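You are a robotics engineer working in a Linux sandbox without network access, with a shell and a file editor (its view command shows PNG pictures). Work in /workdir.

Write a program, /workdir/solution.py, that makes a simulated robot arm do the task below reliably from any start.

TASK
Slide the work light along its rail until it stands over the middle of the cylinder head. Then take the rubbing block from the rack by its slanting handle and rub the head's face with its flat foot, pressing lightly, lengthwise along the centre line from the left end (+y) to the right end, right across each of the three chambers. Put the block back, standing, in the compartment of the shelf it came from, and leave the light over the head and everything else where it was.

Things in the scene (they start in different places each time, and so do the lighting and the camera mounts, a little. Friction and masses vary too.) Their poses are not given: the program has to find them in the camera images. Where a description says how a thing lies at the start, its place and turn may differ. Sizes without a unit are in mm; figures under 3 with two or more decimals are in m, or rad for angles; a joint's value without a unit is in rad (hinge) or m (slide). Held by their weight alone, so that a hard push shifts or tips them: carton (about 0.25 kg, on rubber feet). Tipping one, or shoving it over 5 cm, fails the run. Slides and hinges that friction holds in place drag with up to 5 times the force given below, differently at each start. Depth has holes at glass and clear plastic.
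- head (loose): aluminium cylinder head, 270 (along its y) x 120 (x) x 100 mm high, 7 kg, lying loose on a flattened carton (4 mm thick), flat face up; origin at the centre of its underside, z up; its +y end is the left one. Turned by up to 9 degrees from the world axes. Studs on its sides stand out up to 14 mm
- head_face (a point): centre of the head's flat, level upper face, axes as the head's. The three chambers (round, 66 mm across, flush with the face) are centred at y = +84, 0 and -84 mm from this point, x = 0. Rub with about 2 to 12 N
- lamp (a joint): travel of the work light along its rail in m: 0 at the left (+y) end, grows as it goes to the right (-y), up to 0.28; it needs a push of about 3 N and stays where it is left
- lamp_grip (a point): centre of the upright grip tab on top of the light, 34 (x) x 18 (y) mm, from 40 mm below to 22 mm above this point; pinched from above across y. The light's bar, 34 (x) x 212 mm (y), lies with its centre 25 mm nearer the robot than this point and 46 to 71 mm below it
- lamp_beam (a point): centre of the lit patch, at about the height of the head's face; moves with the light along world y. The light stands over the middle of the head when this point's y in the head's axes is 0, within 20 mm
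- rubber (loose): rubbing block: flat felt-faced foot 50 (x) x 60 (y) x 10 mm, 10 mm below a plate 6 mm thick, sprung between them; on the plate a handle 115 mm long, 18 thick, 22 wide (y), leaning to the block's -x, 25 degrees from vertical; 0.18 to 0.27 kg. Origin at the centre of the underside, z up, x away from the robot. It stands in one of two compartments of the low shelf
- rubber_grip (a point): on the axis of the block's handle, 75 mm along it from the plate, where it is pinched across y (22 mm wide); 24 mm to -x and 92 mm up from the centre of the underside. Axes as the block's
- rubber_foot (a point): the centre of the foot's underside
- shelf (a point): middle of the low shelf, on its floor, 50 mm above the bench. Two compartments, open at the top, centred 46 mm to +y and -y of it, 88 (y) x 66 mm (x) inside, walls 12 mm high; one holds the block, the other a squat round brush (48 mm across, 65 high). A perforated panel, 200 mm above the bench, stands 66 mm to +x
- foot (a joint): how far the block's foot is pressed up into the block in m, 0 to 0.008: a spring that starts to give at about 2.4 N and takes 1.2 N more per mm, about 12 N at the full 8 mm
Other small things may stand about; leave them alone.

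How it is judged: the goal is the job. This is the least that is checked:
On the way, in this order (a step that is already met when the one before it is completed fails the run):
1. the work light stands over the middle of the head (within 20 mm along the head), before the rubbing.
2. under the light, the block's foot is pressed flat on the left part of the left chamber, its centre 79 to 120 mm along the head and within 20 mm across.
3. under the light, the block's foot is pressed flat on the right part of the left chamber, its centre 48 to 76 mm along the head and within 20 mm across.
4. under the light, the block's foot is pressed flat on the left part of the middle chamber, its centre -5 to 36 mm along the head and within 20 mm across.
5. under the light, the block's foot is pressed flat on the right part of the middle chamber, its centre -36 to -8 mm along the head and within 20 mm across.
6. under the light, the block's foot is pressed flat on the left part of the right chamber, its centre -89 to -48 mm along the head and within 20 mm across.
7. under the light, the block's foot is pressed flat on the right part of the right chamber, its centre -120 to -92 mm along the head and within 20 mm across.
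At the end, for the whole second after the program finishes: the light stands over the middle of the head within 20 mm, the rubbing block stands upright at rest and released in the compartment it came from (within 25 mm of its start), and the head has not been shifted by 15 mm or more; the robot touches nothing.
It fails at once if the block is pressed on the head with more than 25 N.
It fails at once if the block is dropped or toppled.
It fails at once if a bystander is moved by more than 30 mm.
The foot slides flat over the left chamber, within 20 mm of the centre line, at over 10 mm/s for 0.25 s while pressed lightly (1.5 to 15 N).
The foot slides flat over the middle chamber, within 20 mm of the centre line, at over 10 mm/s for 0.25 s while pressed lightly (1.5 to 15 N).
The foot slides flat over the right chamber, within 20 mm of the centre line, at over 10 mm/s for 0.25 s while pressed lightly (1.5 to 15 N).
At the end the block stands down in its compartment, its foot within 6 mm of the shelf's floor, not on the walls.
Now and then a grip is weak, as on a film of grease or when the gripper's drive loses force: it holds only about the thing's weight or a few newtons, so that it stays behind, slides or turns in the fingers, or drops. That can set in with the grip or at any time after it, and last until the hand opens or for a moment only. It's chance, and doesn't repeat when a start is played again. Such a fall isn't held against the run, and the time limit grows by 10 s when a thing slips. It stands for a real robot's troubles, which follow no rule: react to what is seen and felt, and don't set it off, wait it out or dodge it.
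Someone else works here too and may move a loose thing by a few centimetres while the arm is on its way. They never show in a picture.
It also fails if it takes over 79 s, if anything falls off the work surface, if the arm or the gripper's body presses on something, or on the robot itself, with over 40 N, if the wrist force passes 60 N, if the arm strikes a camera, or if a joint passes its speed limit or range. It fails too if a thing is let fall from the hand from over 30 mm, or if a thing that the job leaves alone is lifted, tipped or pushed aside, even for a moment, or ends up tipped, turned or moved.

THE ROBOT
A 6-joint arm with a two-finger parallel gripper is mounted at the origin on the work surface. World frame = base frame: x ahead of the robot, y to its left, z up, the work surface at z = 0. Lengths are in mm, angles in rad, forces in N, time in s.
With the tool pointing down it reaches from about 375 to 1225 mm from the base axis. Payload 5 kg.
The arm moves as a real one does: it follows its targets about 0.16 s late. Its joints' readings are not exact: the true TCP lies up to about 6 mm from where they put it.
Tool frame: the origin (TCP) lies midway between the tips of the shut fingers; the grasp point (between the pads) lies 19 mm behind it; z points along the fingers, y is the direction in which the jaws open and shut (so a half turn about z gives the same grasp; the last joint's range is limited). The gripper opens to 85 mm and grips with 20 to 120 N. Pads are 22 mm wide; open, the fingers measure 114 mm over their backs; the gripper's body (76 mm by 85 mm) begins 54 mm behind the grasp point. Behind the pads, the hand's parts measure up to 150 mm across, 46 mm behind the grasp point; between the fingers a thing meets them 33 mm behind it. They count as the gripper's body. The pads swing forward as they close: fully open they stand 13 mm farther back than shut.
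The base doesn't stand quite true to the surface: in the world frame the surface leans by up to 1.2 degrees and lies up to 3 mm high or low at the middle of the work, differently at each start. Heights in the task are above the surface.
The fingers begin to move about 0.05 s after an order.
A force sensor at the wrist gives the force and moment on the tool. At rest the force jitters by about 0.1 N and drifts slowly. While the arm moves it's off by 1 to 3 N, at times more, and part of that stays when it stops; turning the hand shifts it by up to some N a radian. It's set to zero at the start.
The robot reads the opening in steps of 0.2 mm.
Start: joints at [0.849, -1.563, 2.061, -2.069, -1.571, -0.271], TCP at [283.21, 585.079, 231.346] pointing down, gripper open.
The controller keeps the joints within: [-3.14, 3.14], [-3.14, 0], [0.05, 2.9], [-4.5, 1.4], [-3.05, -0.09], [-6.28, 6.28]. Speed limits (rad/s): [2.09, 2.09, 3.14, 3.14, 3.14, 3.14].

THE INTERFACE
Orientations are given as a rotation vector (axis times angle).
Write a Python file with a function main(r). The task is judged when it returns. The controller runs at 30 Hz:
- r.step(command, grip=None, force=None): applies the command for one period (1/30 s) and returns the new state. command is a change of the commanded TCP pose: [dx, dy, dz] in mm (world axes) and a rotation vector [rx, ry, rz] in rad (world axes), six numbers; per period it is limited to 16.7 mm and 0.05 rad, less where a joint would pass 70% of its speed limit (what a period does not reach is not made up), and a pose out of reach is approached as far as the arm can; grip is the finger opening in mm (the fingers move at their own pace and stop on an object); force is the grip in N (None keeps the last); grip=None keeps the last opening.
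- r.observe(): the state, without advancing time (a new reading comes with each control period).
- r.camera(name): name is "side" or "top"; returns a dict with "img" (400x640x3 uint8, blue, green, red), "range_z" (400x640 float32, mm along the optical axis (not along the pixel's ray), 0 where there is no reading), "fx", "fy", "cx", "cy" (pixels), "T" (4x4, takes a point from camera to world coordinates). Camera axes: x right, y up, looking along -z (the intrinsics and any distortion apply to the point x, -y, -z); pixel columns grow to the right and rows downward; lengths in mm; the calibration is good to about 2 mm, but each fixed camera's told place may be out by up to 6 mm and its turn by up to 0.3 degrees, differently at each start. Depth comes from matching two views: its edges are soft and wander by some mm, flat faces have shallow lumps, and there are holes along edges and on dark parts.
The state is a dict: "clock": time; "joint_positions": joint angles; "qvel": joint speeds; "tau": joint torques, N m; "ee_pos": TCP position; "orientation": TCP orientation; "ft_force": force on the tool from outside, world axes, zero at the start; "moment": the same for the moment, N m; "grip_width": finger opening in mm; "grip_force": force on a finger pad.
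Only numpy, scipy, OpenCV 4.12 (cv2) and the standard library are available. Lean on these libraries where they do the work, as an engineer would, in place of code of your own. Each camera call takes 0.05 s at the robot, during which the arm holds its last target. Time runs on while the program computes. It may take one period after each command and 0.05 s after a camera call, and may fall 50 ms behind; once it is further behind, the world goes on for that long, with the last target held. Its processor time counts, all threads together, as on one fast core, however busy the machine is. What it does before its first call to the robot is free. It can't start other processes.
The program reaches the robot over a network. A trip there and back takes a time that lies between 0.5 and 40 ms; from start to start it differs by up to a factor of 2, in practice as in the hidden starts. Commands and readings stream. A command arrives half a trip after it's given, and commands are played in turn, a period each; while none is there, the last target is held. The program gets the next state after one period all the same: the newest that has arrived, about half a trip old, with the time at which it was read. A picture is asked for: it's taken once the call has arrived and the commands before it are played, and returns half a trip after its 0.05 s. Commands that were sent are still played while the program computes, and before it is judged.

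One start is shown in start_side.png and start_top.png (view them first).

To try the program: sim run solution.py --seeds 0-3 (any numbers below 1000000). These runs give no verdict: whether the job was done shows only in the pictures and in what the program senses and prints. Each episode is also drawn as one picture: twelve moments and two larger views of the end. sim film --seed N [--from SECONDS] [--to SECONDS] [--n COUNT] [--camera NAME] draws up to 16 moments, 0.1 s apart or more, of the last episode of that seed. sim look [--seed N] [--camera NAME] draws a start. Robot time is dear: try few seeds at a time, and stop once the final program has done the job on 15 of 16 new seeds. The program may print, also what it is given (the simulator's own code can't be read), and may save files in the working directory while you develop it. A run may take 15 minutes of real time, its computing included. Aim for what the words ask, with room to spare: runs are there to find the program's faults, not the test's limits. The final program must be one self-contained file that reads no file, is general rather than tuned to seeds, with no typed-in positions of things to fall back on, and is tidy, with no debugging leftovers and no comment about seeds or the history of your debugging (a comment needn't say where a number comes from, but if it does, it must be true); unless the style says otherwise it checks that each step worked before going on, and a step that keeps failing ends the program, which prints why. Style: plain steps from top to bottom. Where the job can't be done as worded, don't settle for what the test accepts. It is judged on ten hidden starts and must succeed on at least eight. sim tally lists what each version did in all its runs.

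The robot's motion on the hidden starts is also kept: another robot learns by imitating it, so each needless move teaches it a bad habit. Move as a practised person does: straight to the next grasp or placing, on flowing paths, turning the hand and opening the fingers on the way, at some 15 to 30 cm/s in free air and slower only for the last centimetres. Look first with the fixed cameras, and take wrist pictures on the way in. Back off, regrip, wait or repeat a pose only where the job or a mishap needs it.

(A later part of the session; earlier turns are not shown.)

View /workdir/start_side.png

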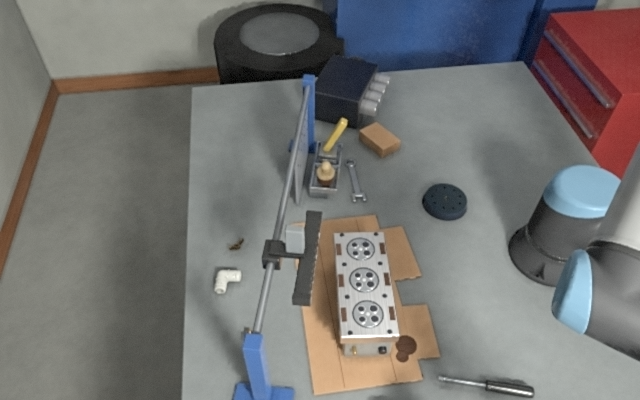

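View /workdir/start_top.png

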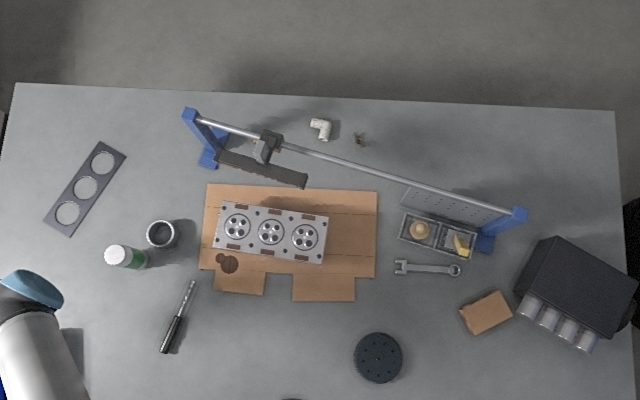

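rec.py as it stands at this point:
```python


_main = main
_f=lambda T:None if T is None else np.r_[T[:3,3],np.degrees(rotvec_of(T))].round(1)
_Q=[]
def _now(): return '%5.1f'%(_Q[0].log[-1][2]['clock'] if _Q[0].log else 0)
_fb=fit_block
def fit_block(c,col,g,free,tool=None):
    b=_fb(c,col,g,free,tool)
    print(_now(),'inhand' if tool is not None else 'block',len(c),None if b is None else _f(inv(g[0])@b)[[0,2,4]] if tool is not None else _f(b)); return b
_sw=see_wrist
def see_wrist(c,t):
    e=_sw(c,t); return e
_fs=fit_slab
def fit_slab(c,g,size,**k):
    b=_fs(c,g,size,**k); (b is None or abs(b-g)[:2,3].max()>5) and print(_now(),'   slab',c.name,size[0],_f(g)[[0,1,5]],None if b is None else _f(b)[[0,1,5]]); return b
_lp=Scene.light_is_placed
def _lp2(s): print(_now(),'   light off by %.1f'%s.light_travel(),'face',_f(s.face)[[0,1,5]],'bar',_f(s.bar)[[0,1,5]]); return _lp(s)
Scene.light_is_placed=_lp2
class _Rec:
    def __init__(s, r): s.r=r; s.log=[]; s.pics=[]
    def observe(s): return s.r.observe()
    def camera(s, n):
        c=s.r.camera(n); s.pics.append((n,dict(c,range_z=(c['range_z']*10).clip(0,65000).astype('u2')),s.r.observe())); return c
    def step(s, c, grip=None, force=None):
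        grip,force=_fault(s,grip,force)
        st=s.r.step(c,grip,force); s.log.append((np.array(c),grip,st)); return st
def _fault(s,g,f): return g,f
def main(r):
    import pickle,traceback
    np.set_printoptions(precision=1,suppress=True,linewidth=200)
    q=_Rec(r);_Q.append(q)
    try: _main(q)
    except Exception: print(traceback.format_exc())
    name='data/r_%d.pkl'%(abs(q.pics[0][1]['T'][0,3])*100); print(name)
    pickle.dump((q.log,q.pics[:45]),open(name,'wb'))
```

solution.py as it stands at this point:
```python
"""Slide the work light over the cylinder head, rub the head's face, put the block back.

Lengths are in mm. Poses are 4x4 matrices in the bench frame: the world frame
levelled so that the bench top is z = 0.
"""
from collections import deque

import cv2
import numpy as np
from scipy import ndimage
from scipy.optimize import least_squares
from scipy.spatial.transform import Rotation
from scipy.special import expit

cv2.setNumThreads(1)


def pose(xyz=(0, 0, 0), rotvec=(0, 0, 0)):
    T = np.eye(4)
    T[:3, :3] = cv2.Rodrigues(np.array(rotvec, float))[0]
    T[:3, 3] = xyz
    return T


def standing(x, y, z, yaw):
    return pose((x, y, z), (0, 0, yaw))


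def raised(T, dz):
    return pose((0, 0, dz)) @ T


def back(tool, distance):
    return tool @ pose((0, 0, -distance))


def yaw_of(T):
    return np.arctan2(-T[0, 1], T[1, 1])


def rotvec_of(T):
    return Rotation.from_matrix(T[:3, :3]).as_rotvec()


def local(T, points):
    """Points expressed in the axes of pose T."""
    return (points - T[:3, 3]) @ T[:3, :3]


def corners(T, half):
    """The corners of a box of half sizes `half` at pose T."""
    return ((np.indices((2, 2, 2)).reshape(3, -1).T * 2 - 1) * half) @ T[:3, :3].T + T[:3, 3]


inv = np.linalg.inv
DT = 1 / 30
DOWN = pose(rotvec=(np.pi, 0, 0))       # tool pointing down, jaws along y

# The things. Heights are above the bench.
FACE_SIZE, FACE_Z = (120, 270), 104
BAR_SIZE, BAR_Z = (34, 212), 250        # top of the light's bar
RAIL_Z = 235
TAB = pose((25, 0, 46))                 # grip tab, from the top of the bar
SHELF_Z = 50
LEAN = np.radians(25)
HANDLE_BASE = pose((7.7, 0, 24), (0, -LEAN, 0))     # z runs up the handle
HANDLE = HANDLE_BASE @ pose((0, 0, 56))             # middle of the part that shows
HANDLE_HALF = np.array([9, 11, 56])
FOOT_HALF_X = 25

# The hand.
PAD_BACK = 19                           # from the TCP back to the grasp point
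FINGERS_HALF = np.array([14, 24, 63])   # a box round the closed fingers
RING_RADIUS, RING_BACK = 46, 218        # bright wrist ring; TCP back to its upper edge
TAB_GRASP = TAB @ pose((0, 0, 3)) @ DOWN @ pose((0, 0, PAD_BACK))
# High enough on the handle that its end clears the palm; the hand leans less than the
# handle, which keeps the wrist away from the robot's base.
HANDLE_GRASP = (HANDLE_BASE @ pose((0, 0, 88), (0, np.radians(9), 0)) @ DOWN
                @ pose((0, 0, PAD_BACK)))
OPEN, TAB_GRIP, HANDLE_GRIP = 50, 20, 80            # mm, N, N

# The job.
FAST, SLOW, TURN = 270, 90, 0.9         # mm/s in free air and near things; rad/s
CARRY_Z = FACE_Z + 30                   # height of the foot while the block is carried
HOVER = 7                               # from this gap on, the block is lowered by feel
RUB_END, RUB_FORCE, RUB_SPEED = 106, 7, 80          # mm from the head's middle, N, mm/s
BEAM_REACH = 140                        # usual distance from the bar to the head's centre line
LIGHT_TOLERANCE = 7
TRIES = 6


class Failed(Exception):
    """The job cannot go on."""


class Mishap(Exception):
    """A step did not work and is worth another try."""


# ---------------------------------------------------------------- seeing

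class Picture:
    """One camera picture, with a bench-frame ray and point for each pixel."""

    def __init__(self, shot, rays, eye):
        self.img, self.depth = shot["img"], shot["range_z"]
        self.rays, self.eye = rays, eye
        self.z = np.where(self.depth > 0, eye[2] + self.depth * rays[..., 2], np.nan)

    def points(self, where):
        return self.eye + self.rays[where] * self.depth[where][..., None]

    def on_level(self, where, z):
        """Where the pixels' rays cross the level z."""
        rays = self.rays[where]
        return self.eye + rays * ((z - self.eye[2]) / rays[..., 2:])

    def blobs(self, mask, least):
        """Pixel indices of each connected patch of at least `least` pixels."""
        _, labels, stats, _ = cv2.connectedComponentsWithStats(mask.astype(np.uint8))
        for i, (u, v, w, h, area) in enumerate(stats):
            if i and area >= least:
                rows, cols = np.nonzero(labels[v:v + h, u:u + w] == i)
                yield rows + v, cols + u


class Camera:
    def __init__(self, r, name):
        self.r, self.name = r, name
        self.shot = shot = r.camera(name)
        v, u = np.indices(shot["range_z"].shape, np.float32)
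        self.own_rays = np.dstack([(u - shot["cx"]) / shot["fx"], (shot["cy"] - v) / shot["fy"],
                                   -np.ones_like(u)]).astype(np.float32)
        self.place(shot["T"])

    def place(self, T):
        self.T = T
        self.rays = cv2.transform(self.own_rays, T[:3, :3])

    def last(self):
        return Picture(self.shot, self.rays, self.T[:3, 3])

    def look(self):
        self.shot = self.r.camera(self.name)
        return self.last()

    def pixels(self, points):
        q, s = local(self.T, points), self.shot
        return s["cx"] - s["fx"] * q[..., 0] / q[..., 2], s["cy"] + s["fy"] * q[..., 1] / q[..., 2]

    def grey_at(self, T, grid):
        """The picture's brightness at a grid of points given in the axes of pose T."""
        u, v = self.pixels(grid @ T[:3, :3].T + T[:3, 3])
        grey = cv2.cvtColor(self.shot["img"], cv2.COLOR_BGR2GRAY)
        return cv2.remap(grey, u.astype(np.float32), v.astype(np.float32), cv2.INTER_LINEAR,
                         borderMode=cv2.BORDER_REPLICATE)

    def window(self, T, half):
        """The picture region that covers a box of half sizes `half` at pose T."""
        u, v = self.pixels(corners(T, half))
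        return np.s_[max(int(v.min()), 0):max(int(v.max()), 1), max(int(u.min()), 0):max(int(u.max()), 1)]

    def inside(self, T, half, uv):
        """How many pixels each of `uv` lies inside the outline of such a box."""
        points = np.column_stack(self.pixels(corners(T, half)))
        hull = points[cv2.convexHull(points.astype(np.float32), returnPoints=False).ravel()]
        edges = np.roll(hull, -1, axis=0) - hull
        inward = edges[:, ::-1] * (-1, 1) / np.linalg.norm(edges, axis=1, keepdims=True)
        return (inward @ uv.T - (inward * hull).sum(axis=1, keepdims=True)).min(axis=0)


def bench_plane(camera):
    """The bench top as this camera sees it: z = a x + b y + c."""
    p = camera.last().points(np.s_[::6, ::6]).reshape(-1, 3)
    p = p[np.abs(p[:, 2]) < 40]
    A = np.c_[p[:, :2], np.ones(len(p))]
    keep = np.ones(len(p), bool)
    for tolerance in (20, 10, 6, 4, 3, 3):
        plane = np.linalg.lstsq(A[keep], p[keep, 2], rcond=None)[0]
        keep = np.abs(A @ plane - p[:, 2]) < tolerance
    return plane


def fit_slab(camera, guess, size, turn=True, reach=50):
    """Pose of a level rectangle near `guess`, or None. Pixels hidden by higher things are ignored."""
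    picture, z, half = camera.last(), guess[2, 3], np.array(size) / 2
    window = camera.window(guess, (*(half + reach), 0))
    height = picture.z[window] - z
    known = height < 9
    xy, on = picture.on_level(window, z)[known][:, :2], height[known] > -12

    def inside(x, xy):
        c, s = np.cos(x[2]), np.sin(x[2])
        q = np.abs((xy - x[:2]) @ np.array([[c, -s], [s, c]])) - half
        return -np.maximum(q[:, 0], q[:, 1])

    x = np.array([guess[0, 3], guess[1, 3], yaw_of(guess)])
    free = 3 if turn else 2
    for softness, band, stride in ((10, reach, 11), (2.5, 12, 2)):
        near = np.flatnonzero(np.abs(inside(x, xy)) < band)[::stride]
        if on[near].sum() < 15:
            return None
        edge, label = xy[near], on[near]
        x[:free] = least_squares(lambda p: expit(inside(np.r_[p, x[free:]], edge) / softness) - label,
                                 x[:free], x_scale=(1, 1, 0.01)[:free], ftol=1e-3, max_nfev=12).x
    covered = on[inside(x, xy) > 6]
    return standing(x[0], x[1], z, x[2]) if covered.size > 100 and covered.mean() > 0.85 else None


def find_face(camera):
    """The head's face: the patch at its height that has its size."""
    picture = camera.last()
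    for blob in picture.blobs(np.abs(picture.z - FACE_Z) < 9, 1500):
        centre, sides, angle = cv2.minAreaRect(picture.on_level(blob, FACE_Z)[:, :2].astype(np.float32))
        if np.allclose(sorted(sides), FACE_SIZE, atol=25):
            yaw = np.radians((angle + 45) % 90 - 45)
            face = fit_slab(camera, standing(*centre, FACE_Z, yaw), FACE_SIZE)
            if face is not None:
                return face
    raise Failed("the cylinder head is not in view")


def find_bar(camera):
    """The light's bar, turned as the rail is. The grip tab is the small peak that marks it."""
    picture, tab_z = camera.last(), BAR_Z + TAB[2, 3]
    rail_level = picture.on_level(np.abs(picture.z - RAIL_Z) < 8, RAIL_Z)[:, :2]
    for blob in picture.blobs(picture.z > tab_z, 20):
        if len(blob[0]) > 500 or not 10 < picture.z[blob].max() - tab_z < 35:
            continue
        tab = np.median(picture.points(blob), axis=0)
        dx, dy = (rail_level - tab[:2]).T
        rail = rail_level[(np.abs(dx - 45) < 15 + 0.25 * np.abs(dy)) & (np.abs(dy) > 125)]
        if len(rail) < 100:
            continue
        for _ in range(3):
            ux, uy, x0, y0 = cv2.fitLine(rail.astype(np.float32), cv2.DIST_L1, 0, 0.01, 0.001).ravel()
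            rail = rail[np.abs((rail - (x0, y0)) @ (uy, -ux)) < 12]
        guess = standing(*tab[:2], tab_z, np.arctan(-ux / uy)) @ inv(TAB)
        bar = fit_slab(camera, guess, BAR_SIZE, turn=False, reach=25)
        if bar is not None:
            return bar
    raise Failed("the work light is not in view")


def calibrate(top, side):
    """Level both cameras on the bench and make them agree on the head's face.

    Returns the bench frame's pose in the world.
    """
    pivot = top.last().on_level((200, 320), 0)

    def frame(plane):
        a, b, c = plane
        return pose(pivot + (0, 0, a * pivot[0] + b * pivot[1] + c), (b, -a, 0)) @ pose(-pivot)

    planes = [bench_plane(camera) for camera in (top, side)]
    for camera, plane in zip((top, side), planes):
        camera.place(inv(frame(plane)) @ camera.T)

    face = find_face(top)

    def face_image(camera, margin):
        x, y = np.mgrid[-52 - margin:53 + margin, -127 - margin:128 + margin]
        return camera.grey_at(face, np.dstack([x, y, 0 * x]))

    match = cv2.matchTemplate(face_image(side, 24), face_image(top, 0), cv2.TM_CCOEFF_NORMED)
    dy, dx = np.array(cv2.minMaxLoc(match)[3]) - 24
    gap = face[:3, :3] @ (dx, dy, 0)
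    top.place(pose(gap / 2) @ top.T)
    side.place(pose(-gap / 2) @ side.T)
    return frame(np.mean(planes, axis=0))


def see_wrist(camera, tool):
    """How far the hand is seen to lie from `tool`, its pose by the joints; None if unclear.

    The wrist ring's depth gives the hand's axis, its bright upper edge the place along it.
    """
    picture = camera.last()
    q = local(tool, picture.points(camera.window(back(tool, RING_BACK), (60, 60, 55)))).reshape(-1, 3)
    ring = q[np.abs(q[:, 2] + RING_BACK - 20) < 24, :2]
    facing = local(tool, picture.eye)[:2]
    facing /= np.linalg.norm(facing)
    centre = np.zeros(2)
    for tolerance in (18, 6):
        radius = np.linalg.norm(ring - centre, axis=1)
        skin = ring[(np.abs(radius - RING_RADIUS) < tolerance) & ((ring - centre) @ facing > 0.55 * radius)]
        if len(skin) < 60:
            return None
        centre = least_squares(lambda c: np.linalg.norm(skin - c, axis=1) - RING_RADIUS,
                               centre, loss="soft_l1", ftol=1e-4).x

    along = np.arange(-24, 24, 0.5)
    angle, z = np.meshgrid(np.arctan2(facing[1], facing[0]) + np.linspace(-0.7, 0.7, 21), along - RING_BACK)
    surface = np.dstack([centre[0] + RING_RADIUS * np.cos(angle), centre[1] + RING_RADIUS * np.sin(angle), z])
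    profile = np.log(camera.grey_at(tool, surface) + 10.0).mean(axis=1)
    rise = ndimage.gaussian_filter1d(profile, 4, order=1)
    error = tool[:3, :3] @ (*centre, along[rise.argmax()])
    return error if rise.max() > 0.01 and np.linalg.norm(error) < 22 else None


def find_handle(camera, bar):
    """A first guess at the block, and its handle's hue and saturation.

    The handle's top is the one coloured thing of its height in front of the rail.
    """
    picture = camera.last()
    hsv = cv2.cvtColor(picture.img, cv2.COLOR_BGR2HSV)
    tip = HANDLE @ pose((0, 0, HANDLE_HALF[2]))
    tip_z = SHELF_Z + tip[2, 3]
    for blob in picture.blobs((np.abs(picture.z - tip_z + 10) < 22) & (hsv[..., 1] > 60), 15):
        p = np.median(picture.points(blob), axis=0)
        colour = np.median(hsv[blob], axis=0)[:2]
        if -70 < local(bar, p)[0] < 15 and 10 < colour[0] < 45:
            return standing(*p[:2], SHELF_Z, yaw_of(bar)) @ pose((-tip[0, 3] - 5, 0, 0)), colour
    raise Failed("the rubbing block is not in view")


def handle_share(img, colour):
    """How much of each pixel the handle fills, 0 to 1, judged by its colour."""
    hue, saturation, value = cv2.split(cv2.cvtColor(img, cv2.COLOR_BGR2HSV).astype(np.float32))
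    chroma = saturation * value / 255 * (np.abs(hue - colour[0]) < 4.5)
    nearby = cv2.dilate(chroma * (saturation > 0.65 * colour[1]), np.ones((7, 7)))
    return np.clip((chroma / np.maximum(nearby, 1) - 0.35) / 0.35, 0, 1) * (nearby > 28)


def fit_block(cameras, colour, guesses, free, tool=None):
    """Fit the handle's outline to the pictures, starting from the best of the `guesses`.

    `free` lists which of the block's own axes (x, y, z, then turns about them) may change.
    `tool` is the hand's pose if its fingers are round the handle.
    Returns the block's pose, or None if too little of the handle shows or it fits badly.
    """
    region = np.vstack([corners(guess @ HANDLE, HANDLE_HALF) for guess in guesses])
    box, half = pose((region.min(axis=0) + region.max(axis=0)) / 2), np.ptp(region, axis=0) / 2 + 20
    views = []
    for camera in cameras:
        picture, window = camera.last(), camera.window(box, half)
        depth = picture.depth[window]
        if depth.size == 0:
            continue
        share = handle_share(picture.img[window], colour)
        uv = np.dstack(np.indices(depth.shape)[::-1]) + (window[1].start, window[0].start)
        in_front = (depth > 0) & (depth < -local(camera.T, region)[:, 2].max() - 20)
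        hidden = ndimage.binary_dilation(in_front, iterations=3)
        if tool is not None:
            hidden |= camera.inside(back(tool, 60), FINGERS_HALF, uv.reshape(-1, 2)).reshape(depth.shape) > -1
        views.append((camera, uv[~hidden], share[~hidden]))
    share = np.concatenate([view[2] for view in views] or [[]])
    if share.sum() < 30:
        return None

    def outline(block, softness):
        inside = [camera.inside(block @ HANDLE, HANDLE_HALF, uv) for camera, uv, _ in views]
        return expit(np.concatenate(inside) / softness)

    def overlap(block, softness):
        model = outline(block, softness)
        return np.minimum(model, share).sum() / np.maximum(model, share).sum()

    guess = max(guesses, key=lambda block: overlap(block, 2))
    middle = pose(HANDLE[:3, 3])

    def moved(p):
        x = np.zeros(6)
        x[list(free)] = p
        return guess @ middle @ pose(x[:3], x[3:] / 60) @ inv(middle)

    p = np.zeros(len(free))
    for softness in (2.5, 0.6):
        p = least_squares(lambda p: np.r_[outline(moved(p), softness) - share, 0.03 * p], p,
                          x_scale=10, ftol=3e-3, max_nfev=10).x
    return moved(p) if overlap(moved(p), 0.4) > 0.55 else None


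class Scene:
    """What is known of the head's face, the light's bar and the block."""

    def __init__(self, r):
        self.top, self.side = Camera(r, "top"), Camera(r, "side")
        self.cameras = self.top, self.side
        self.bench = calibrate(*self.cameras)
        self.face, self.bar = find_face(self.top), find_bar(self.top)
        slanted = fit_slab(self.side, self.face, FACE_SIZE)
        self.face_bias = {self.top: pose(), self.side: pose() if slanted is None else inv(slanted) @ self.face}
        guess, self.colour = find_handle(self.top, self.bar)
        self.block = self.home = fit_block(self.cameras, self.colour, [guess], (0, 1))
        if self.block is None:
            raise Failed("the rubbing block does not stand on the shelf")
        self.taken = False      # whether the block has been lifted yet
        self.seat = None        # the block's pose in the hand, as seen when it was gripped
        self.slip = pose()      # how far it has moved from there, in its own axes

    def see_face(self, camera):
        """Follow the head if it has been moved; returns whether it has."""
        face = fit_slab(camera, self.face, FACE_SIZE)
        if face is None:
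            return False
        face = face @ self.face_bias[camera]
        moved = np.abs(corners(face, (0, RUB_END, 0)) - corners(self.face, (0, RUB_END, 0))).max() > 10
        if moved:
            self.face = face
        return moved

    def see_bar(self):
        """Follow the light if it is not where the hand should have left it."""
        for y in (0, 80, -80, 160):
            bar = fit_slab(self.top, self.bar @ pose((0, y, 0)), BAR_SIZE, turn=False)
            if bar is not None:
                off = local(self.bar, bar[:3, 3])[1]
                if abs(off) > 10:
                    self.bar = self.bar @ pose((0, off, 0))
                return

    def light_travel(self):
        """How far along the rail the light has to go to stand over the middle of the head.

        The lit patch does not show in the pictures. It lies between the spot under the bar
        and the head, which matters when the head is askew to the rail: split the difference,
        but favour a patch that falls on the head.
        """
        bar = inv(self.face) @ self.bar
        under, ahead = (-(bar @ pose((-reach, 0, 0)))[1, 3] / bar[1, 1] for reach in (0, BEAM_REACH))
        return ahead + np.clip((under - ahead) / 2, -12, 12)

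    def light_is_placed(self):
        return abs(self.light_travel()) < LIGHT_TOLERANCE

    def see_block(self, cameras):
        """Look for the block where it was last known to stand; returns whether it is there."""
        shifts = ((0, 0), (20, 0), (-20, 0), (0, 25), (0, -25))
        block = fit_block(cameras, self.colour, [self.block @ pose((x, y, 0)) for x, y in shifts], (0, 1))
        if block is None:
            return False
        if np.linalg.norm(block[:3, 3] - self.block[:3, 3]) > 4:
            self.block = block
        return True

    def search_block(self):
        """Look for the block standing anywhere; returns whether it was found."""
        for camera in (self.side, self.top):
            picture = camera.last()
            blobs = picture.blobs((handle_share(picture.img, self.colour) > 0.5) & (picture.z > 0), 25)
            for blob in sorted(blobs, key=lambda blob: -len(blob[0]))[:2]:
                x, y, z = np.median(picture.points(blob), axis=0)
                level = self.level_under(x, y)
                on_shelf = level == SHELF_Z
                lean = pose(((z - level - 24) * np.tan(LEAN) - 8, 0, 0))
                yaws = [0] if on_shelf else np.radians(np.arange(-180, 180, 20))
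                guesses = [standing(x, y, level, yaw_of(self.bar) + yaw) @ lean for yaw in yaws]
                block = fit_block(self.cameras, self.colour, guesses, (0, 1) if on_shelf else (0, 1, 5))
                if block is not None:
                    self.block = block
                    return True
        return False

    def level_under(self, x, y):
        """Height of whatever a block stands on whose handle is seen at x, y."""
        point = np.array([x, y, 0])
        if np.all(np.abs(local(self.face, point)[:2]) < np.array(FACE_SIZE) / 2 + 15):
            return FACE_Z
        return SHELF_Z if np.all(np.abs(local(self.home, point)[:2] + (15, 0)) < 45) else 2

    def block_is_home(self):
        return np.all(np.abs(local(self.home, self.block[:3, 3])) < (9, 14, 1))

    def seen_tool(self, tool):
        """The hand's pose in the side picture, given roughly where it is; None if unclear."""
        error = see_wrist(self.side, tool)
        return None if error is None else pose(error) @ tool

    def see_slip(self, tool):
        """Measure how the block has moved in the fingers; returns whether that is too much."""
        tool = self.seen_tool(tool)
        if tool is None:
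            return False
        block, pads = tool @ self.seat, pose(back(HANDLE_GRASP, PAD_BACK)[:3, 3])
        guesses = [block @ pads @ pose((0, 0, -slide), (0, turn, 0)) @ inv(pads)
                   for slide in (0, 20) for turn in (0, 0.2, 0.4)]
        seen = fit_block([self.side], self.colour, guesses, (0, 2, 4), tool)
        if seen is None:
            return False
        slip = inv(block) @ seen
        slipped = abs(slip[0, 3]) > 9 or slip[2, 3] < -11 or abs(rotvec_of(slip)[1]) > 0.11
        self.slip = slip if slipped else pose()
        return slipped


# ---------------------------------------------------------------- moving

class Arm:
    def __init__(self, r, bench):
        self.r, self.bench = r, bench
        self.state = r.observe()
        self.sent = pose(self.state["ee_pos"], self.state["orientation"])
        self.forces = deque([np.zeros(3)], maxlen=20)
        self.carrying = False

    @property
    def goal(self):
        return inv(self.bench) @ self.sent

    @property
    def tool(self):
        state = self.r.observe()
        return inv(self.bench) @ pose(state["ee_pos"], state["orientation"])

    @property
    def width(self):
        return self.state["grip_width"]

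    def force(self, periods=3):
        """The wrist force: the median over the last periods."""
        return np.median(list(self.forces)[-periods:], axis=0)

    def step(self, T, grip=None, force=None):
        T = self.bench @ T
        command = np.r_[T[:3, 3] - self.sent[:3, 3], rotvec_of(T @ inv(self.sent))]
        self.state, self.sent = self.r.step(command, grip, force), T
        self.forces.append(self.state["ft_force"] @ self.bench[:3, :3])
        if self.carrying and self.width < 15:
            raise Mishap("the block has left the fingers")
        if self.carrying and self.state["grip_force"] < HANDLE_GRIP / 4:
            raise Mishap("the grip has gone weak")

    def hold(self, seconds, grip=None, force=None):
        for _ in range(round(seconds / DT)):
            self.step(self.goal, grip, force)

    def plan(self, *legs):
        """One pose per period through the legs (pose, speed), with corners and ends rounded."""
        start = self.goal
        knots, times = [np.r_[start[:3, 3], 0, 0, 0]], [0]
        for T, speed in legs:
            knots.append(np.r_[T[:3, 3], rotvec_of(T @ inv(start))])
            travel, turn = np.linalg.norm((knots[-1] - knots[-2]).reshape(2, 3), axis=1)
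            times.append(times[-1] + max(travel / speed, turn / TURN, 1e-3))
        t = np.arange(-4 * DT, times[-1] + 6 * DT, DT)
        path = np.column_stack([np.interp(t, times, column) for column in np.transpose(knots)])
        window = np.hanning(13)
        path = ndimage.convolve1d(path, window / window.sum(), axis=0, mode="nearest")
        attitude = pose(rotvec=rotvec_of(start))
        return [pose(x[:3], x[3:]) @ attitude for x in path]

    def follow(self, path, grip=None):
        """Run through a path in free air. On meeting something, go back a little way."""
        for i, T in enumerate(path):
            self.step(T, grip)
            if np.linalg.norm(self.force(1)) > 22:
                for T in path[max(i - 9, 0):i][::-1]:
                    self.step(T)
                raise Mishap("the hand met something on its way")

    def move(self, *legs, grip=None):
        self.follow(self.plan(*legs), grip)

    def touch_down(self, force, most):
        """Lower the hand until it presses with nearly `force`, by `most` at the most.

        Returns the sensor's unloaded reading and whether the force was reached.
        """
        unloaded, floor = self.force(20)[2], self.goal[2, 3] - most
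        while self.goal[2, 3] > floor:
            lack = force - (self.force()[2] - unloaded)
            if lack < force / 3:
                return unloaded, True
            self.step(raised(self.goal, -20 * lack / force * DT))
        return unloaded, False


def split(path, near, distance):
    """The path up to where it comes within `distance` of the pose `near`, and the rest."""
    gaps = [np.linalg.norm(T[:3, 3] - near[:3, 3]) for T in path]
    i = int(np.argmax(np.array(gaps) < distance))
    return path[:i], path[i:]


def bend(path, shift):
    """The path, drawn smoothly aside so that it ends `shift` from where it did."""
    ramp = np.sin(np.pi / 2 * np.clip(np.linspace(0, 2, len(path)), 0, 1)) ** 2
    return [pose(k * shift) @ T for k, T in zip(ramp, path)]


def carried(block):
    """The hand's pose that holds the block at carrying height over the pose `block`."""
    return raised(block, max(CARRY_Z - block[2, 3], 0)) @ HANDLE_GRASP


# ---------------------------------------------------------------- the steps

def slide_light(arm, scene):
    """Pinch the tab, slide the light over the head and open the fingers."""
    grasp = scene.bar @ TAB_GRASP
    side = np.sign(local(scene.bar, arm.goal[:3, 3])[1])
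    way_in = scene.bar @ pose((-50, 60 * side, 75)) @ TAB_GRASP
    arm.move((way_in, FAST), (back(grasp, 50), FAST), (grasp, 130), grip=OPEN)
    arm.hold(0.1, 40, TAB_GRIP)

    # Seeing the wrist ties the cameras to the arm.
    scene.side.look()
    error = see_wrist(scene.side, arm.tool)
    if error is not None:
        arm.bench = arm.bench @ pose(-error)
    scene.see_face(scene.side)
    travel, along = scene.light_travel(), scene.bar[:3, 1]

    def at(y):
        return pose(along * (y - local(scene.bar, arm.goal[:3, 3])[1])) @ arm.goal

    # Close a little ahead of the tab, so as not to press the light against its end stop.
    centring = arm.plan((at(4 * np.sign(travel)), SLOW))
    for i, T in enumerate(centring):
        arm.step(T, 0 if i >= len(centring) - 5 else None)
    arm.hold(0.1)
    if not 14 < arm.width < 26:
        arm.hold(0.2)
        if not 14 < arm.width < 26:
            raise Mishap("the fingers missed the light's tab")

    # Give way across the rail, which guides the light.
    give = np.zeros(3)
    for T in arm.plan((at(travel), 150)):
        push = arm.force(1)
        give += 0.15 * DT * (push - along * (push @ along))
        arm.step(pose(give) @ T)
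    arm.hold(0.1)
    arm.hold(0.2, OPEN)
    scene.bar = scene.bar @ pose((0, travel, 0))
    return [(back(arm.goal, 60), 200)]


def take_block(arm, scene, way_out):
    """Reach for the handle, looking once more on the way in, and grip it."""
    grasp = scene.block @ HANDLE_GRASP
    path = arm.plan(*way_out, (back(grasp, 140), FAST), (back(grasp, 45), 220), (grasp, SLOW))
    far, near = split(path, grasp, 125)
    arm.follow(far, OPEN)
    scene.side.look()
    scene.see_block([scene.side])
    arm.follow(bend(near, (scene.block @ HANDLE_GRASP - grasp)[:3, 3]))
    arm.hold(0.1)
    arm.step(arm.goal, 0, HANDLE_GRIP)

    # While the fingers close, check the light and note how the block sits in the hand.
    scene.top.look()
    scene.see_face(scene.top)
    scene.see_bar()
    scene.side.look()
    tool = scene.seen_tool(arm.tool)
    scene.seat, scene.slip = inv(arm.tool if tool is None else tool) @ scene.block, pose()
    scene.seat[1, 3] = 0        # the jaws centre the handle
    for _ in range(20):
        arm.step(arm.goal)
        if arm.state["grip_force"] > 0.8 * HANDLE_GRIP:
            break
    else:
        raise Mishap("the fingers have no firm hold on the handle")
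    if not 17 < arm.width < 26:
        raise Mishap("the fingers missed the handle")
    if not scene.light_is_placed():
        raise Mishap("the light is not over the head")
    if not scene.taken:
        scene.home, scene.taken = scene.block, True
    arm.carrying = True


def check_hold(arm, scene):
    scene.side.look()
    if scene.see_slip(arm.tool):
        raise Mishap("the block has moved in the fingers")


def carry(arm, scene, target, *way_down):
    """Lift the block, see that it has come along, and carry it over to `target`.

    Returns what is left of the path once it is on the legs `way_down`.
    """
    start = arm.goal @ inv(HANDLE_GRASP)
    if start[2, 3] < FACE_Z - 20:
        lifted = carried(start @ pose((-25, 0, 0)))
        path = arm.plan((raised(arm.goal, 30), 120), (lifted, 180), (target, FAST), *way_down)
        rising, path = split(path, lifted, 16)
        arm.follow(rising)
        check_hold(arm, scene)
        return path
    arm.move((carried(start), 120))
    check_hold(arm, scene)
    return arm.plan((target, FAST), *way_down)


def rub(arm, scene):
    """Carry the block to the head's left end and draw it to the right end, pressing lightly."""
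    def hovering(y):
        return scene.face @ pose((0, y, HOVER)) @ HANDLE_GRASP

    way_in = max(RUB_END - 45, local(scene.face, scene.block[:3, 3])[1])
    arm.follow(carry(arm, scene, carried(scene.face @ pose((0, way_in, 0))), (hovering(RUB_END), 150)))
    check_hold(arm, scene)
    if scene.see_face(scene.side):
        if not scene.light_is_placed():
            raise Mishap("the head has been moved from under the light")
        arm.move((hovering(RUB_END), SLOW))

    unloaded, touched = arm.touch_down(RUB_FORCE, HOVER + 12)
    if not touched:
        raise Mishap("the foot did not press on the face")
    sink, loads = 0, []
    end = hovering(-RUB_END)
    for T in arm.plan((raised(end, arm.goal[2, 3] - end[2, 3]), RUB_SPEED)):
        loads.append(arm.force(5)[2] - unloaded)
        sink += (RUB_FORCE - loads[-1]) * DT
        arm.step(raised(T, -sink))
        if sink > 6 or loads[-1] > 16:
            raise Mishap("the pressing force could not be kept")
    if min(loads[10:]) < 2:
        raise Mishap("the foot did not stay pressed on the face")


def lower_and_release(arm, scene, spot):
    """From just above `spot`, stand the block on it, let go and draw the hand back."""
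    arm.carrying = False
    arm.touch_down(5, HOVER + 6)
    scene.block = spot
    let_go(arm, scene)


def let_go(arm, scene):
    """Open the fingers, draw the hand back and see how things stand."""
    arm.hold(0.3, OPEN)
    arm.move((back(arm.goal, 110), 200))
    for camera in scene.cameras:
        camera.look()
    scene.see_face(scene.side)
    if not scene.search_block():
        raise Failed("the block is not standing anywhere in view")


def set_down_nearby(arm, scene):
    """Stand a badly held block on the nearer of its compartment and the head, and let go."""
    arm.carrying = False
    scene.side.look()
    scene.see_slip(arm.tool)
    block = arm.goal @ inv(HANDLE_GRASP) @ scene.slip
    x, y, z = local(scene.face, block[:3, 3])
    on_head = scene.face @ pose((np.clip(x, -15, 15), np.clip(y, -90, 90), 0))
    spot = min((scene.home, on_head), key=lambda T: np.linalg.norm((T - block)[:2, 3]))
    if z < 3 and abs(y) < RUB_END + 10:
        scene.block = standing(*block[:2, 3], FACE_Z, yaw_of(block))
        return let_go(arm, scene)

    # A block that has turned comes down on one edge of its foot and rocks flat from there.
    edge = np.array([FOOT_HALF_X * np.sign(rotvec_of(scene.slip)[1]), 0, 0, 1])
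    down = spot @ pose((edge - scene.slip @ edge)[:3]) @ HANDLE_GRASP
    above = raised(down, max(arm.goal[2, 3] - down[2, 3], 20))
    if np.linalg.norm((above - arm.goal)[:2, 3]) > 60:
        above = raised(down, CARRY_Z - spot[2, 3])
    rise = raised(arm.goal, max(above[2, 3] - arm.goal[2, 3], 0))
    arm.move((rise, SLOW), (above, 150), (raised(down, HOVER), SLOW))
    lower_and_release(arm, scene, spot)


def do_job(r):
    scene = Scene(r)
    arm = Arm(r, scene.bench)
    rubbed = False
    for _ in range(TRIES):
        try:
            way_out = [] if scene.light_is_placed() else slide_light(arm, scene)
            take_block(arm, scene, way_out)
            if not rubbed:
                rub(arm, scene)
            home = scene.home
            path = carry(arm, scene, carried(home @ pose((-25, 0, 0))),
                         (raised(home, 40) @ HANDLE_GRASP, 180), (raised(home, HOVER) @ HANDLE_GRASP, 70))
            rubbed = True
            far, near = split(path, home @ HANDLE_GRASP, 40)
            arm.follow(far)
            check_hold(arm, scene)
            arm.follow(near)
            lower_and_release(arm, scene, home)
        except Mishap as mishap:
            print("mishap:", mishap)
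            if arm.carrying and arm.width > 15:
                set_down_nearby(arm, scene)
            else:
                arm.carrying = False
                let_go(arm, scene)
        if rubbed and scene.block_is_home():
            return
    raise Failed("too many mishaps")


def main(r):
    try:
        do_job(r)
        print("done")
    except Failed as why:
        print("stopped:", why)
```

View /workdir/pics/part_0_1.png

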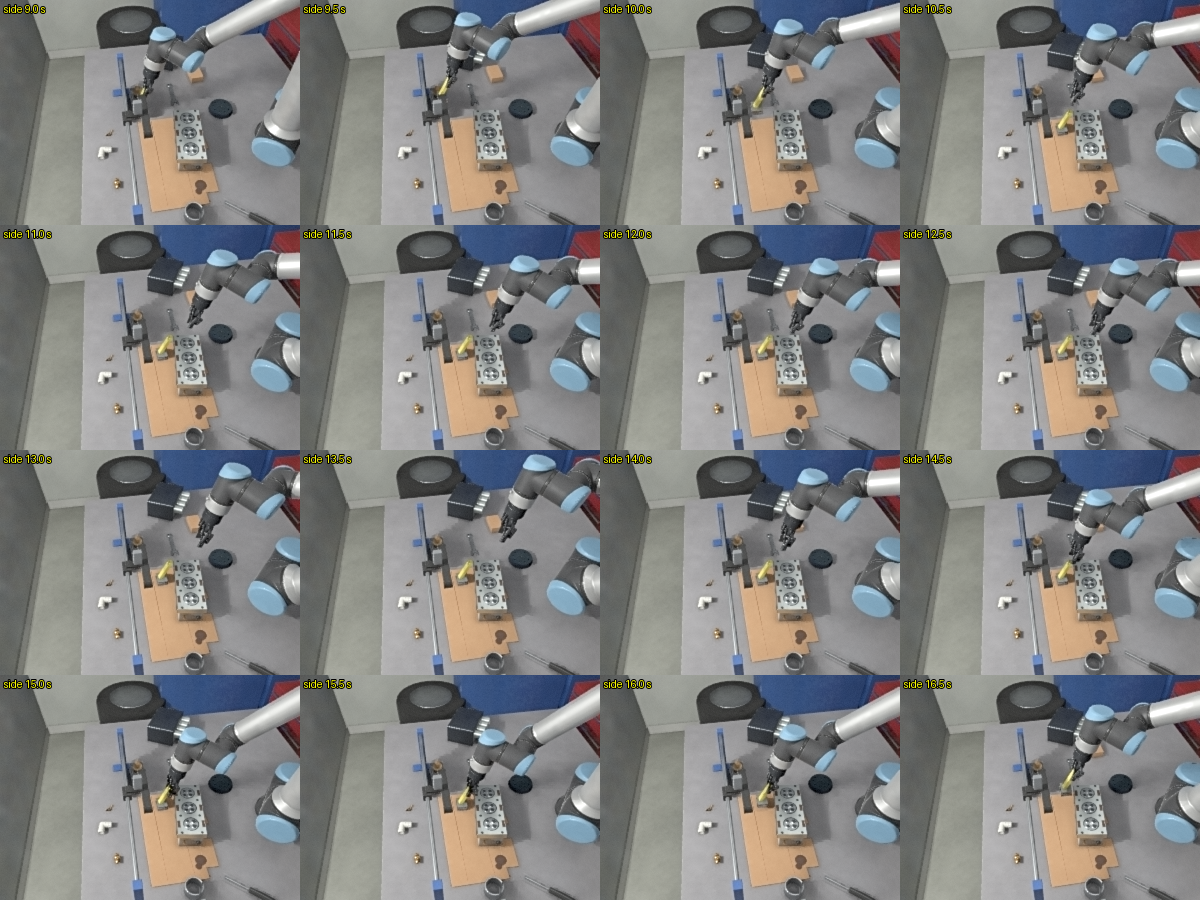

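```bash
cd /workdir; python3 - <<'E'
s=open('solution.py').read()
def rep(a,b):
    global s
    assert s.count(a)==1,a
    s=s.replace(a,b)
rep("= 46, 218 ","= 45, 218 ")
rep("def fit_block(cameras, colour, guesses, free, tool=None):","def fit_block(cameras, colour, guesses, free, screens=()):")
rep("    `tool` is the hand's pose if its fingers are round the handle.\n","    `screens` are boxes (pose, half sizes) close to the handle that may hide part of it.\n")
rep('''        if tool is not None:
            hidden |= camera.inside(back(tool, 60), FINGERS_HALF, uv.reshape(-1, 2)).reshape(depth.shape) > -1
''','''        for screen in screens:
            hidden |= camera.inside(*screen, uv.reshape(-1, 2)).reshape(depth.shape) > -1.5
''')
rep("    guess = max(guesses, key=lambda block: overlap(block, 2))\n","""    scores = [overlap(guess, 2) for guess in guesses]
    guess = guesses[0 if max(scores) < scores[0] + 0.03 else np.argmax(scores)]
""")
rep("starting from the best of the `guesses`.\n","starting from the best of the `guesses`.\n\n    The first guess is kept unless another is clearly better.")
rep("fit_block(cameras, self.colour, [self.block @ pose((x, y, 0)) for x, y in shifts], (0, 1))","fit_block([self.side], self.colour, [self.block @ pose((x, y, 0)) for x, y in shifts], (0, 1),\n                          [self.bar_box()])")
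rep('''    def see_block(self, cameras):
        """Look for the block where it was last known to stand; returns whether it is there."""''','''    def bar_box(self):
        return raised(self.bar, -12), (*np.array(BAR_SIZE) / 2, 13)

    def see_block(self):
        """Follow the block if it has been moved a little from where it stood."""''')
rep('''        if block is None:
            return False
        if np.linalg.norm(block[:3, 3] - self.block[:3, 3]) > 4:
            self.block = block
        return True
''','''        if block is not None and np.linalg.norm(block[:3, 3] - self.block[:3, 3]) > 6:
            self.block = block
''')
rep("level = self.level_under(x, y)","level = self.level_under(np.array([x, y, z]))")
rep("(0, 1) if on_shelf else (0, 1, 5))","(0, 1) if on_shelf else (0, 1, 5),\n                                  [self.bar_box()])")
a=s.index("    def level_under");b=s.index("    def block_is_home")
s=s[:a]+'''    def level_under(self, point):
        """Height of whatever a block stands on whose handle is seen at `point`."""
        on_face, on_shelf = local(self.face, point), local(self.home, point) + (15, 0, 0)
        if on_face[2] > 35 and np.all(np.abs(on_face[:2]) < np.array(FACE_SIZE) / 2 + 45):
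            return FACE_Z
        return SHELF_Z if on_shelf[2] > 35 and np.all(np.abs(on_shelf[:2]) < 45) else 2

'''+s[b:]
rep("guesses, (0, 2, 4), tool)","guesses, (0, 2, 4),\n                         [(back(tool, 60), FINGERS_HALF), self.bar_box()])")
rep("    scene.see_block([scene.side])","    scene.see_block()")
rep('''On meeting something, go back a little way."""
        for i, T in enumerate(path):
            self.step(T, grip)
            if np.linalg.norm(self.force(1)) > 22:
                for T in path[max(i - 9, 0):i][::-1]:
                    self.step(T)
                raise''','''On meeting something, go back a little way."""
        for T in path:
            self.step(T, grip)
            push = self.force(1)
            if np.linalg.norm(push) > 12 and np.linalg.norm(push - self.force(20)) > 8:
                clear = self.tool[:3, 3] + 6 * push / np.linalg.norm(push)
                for _ in range(10):
                    gap = clear - self.goal[:3, 3]
                    self.step(pose(gap / max(np.linalg.norm(gap) / 10, 1)) @ self.goal)
                raise''')
rep('''def slide_light(arm, scene):
    """Pinch the tab, slide the light over the head and open the fingers."""''','''def slide_light(arm, scene):
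    """Pinch the tab, slide the light over the head and open the fingers.

    Returns the leg that takes the hand off the tab, to flow into the next move.
    """''')
rep('''    if not 14 < arm.width < 26:
        arm.hold(0.2)
        if not 14 < arm.width < 26:
            raise Mishap("the fingers missed the light's tab")
''','''    if arm.width > 26:
        arm.hold(0.2)
    if not 14 < arm.width < 26:
        raise Mishap("the fingers missed the light's tab")
''')
a=s.index("def check_hold")
s=s[:a]+'''def check_hold(arm, scene):
    tool = arm.tool
    scene.side.look()
    if scene.see_slip(tool):
        raise Mishap("the block has moved in the fingers")


def lift_off_head(arm, scene):
    arm.move((carried(arm.goal @ inv(HANDLE_GRASP)), 120))
    check_hold(arm, scene)


def lift(arm, scene, *onward):
    """Lift the block, if it is not up yet, and see that it has come along.

    Returns the path on from there through the legs `onward`.
    """
    start = arm.goal @ inv(HANDLE_GRASP)
    if start[2, 3] > FACE_Z - 20:
        if start[2, 3] < CARRY_Z - 5:
            lift_off_head(arm, scene)
        return arm.plan(*onward)
    lifted = carried(start @ OFF_RACK if start[2, 3] > SHELF_Z - 20 else raised(start, CARRY_Z + 15))
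    rising, rest = split(arm.plan((raised(arm.goal, 30), 120), (lifted, 180), *onward), lifted, 16)
    arm.follow(rising)
    check_hold(arm, scene)
    return rest


def rub(arm, scene):
    """Carry the block to the head's left end and draw it to the right end, pressing lightly."""
    def hovering(y):
        return scene.face @ pose((0, y, HOVER)) @ HANDLE_GRASP

    start, above = hovering(RUB_END), carried(scene.face @ pose((0, RUB_END, 0)))
    far, near = split(lift(arm, scene, (above, FAST), (start, 60)), above, 12)
    arm.follow(far)
    check_hold(arm, scene)
    scene.see_face(scene.side)
    if not scene.light_is_placed():
        raise Mishap("the head has been moved from under the light")
    arm.follow(bend(near, (hovering(RUB_END) - start)[:3, 3]))

    unloaded, touched = arm.touch_down(RUB_FORCE, HOVER + 12)
    if not touched:
        raise Mishap("the foot did not press on the face")
    sink, loads = 0, []
    end = hovering(-RUB_END)
    for T in arm.plan((raised(end, arm.goal[2, 3] - end[2, 3]), RUB_SPEED)):
        loads.append(arm.force(5)[2] - unloaded)
        sink += (RUB_FORCE - loads[-1]) * DT        # 1 mm/s for each newton that is lacking
        arm.step(raised(T, -sink))
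        if sink > 7 or loads[-1] > 16:
            raise Mishap("the pressing force could not be kept")
    if min(loads[10:]) < 2:
        raise Mishap("the foot did not stay pressed on the face")
    lift_off_head(arm, scene)


def put_back(arm, scene):
    """Carry the block to its compartment and stand it there."""
    home = scene.home @ HANDLE_GRASP
    path = lift(arm, scene, (carried(scene.home @ OFF_RACK), FAST), (raised(home, 40), 180), (raised(home, HOVER), 70))
    far, near = split(path, home, 45)
    arm.follow(far)
    check_hold(arm, scene)
    arm.follow(near)
    lower_and_let_go(arm, scene)


def lower_and_let_go(arm, scene):
    arm.carrying = False
    arm.touch_down(5, HOVER + 6)
    let_go(arm, scene)


def let_go(arm, scene):
    """Open the fingers, draw the hand back and see where the block stands."""
    arm.carrying = False
    arm.hold(0.3, OPEN)
    aside = raised(carried(scene.face @ pose((0, RUB_END, 0))), 130)
    for viewpoint in (back(arm.goal, 110), aside):
        arm.move((viewpoint, 200))
        for camera in scene.cameras:
            camera.look()
        scene.see_face(scene.side)
        if scene.search_block():
            return
    raise Failed("the block is not standing anywhere in view")


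def set_down_nearby(arm, scene):
    """Stand a badly held block on the nearer of its compartment and the head, and let go."""
    arm.carrying = False
    arm.hold(0.15)
    scene.side.look()
    scene.see_slip(arm.tool)
    block = arm.goal @ inv(HANDLE_GRASP) @ scene.slip
    x, y, gap = local(scene.face, (arm.goal @ inv(HANDLE_GRASP))[:3, 3])
    if arm.width < 15 or (gap < 1 and abs(x) < 20 and abs(y) < RUB_END + 10):
        return let_go(arm, scene)       # it has fallen, or already stands on the head
    on_head = scene.face @ pose((0, np.clip(y, -RUB_END, RUB_END), 0))
    spot = min((scene.home, on_head), key=lambda T: np.linalg.norm((T - block)[:2, 3]))

    # A block that has turned comes down on one edge of its foot and rocks flat from there.
    edge = np.array([FOOT_HALF_X * np.sign(rotvec_of(scene.slip)[1]), 0, 0, 1])
    down = spot @ pose((edge - scene.slip @ edge)[:3]) @ HANDLE_GRASP
    far = np.linalg.norm((down - arm.goal)[:2, 3]) > 60
    height = max(arm.goal[2, 3], down[2, 3] + (CARRY_Z - spot[2, 3] if far else 20))
    arm.move((raised(arm.goal, height - arm.goal[2, 3]), SLOW), (raised(down, height - down[2, 3]), 150),
             (raised(down, HOVER + 3), 70))
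    lower_and_let_go(arm, scene)


def recover(arm, scene):
    """End with an empty hand, clear of things, and the block's place known."""
    if arm.carrying:
        try:
            return set_down_nearby(arm, scene)
        except Mishap as mishap:
            print("mishap:", mishap)
    let_go(arm, scene)


def do_job(r):
    scene = Scene(r)
    arm = Arm(r, scene.bench)
    rubbed = False
    for _ in range(TRIES):
        try:
            way_out = [] if scene.light_is_placed() else slide_light(arm, scene)
            if rubbed and scene.block_is_home():
                arm.move(*way_out)
            else:
                take_block(arm, scene, way_out)
                if not rubbed:
                    rub(arm, scene)
                    rubbed = True
                put_back(arm, scene)
        except Mishap as mishap:
            print("mishap:", mishap)
            recover(arm, scene)
        if rubbed and scene.block_is_home() and scene.light_is_placed():
            return
    raise Failed(f"the job was still not done after {TRIES} tries")


def main(r):
    try:
        do_job(r)
        print("done")
    except (Failed, Mishap) as why:
        print("stopped:", why)
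'''
rep("HOVER = 7 ","OFF_RACK = pose((-25, 0, 0))            # sidestep that keeps the block clear of the brush\nHOVER = 7 ")
open('solution.py','w').write(s)
s=open('rec.py').read()
rep("def fit_block(c,col,g,free,tool=None):\n    b=_fb(c,col,g,free,tool)","def fit_block(c,col,g,free,scr=()):\n    b=_fb(c,col,g,free,scr);tool=1 if len(scr)==2 else None")
rep("e=_sw(c,t); ","e=_sw(c,t); e is None and print(_now(),'NO WRIST'); ")
rep("abs(b-g)[:2,3].max()>5","abs(b-g)[:2,3].max()>8")
rep("def _lp2(s): print(","def _lp2(s):\n    if abs(s.light_travel())>.5: print(")
rep("]]); return _lp(s)","]])\n    return _lp(s)")
open('rec.py','w').write(s)
s=open('fault.py').read()
s=s.replace(s[s.index("_F={"):s.index("\n_S={}")],"_F={33448:(0.0,0.9,23.0,True),33845:(0.7,0.1,22.3,True),32329:(1.9,0.14,22.3,True),31470:(5.0,2.9,22.5,True)}")
open('fault.py','w').write(s)
E
cat solution.py rec.py fault.py > dev.py; sim run dev.py --seeds 0-3
```

```text
seed 0: ran (25.78 s, 0.12 s of it while the program computed)
  peaks (forces smoothed over 0.04 s; joint_speed as a share of its limit): {'wrist_N': 10.27, 'joint_speed': 0.31}
  printed:
      0.0 block 2 [ 591.8 -274.7   50.     0.     0.    -4.3]
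      0.0    light off by -107.4 face [489.8   2.8  -8.7] bar [611.3  97.9  -4.3]
      6.8 block 1 [ 593.1 -273.2   50.     0.     0.    -4.3]
    FAULT at 8.3667 [ 566.9 -275.   135.5]
      9.0 inhand 1 [ -8.5 -19.3   3.1]
    mishap: the block has moved in the fingers
      9.2 inhand 1 [ -2.2 -40.2   2.4]
     11.3 block 2 [ 591.  -272.8   50.     0.     0.    -4.3]
     11.8 block 1 [ 593.6 -268.9   50.     0.     0.    -4.3]
     14.0 inhand 1 [1.1 0.9 1.6]
     15.5 inhand 1 [ 0.2  2.6 -1.5]
     20.5 inhand 1 [-1.6 -1.1  1.2]
     21.7 inhand 1 [-0.6 -3.4  1.3]
     24.2 block 2 [ 592.7 -271.8   50.     0.     0.    -4.3]
    done
    data/r_33448.pkl
seed 1: ran (26.1 s, 0.12 s of it while the program computed)
  peaks (forces smoothed over 0.04 s; joint_speed as a share of its limit): {'wrist_N': 8.61, 'joint_speed': 0.34}
  printed:
      0.0 block 2 [ 612.4 -233.9   50.     0.     0.    -0.4]
      0.0    light off by -202.7 face [422.2  -4.5  -8.4] bar [607.7 180.9  -0.4]
      7.1 block 1 [ 613.7 -233.6   50.     0.     0.    -0.4]
      9.3 inhand 1 [-5.8 17.1 -1.8]
    FAULT at 9.3833 [ 581.9 -236.9  189.1]
     10.8 inhand 1 [ -3.5 -11.6   1.3]
    mishap: the block has moved in the fingers
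     11.0 inhand 1 [-3.5 -9.6  1.1]
     13.1 block 2 [434.4  87.2 104.    0.    0.  -10.1]
     13.1 block 1 [433.5  85.9 104.    0.    0.  -10.1]
     15.6 inhand 1 [-0.   3.5 -1.6]
     15.8 inhand 1 [-0.3  2.8 -1. ]
     20.8 inhand 1 [-1.5  1.5  0.3]
     22.1 inhand 1 [ 2.6  6.  -2.5]
     24.6 block 2 [ 613.1 -233.7   50.     0.     0.    -0.4]
    done
    data/r_33845.pkl
seed 2: ran (27.59 s, 0.12 s of it while the program computed)
  peaks (forces smoothed over 0.04 s; joint_speed as a share of its limit): {'wrist_N': 9.72, 'joint_speed': 0.31}
  printed:
      0.0 block 2 [ 566.  -396.1   50.     0.     0.    -9. ]
      0.0    light off by -88.6 face [476.8 -20.1   4.3] bar [631.8  57.5  -9. ]
      7.3 block 1 [ 566.6 -395.    50.     0.     0.    -9. ]
      9.5 inhand 1 [-0.2 -6.1  2.1]
    FAULT at 10.7833 [ 473.2 -152.8  217.2]
     11.4 inhand 1 [-14.4 -17.8  10.5]
    mishap: the block has moved in the fingers
     11.6 inhand 1 [-15.1 -15.4  10.7]
     14.2 block 2 [468.6  68.5 104.    0.    0.    5.4]
     14.2 block 1 [468.4  68.  104.    0.    0.    5.4]
     16.9 inhand 1 [ 1.3 -0.2 -0.8]
     17.1 inhand 1 [ 1.1 -0.  -0.6]
     22.1 inhand 1 [ 0.6 -2.4  0.4]
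     23.6 inhand 1 [ 1.2 -6.6  2.2]
     26.1 block 2 [ 568.9 -392.9   50.     0.     0.    -9. ]
    done
    data/r_32329.pkl
seed 3: ran (32.68 s, 0.12 s of it while the program computed)
  peaks (forces smoothed over 0.04 s; joint_speed as a share of its limit): {'wrist_N': 10.46, 'joint_speed': 0.4}
  printed:
      0.0 block 2 [ 618.9 -310.1   50.     0.     0.     0. ]
      0.0    light off by -121.3 face [445.6  39.6   0.5] bar [616.4 161.9   0. ]
      7.0 block 1 [ 619.2 -306.4   50.     0.     0.     0. ]
      9.2 inhand 1 [-2.2 -2.2  1.8]
     11.1 inhand 1 [-0.9  1.  -0.3]
    FAULT at 13.525 [420.2  71.8 185.1]
     16.0 inhand 1 [ -1.2 -27.8   1.7]
    mishap: the block has moved in the fingers
     16.2 inhand 1 [ -1.2 -31.6   1.7]
     18.8 block 2 [449.6 -65.1 104.    0.    0.   -2.4]
     19.2 block 1 [450.1 -64.6 104.    0.    0.   -2.4]
     21.3 inhand 1 [-2.3 -2.3  0.8]
     22.3 inhand 1 [-1.3  0.1 -0.6]
     27.1 inhand 1 [ 0.3 -0.2  0.7]
     28.7 inhand 1 [-3.2 -5.7  3.2]
     31.2 block 2 [ 617.7 -306.5   50.     0.     0.     0. ]
    done
    data/r_31470.pkl
seed 0 drawn, picture: /workdir/pics/film_33_0.png
seed 1 drawn, picture: /workdir/pics/film_33_1.png
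seed 2 drawn, picture: /workdir/pics/film_33_2.png
seed 3 drawn, picture: /workdir/pics/film_33_3.png
4 run
```

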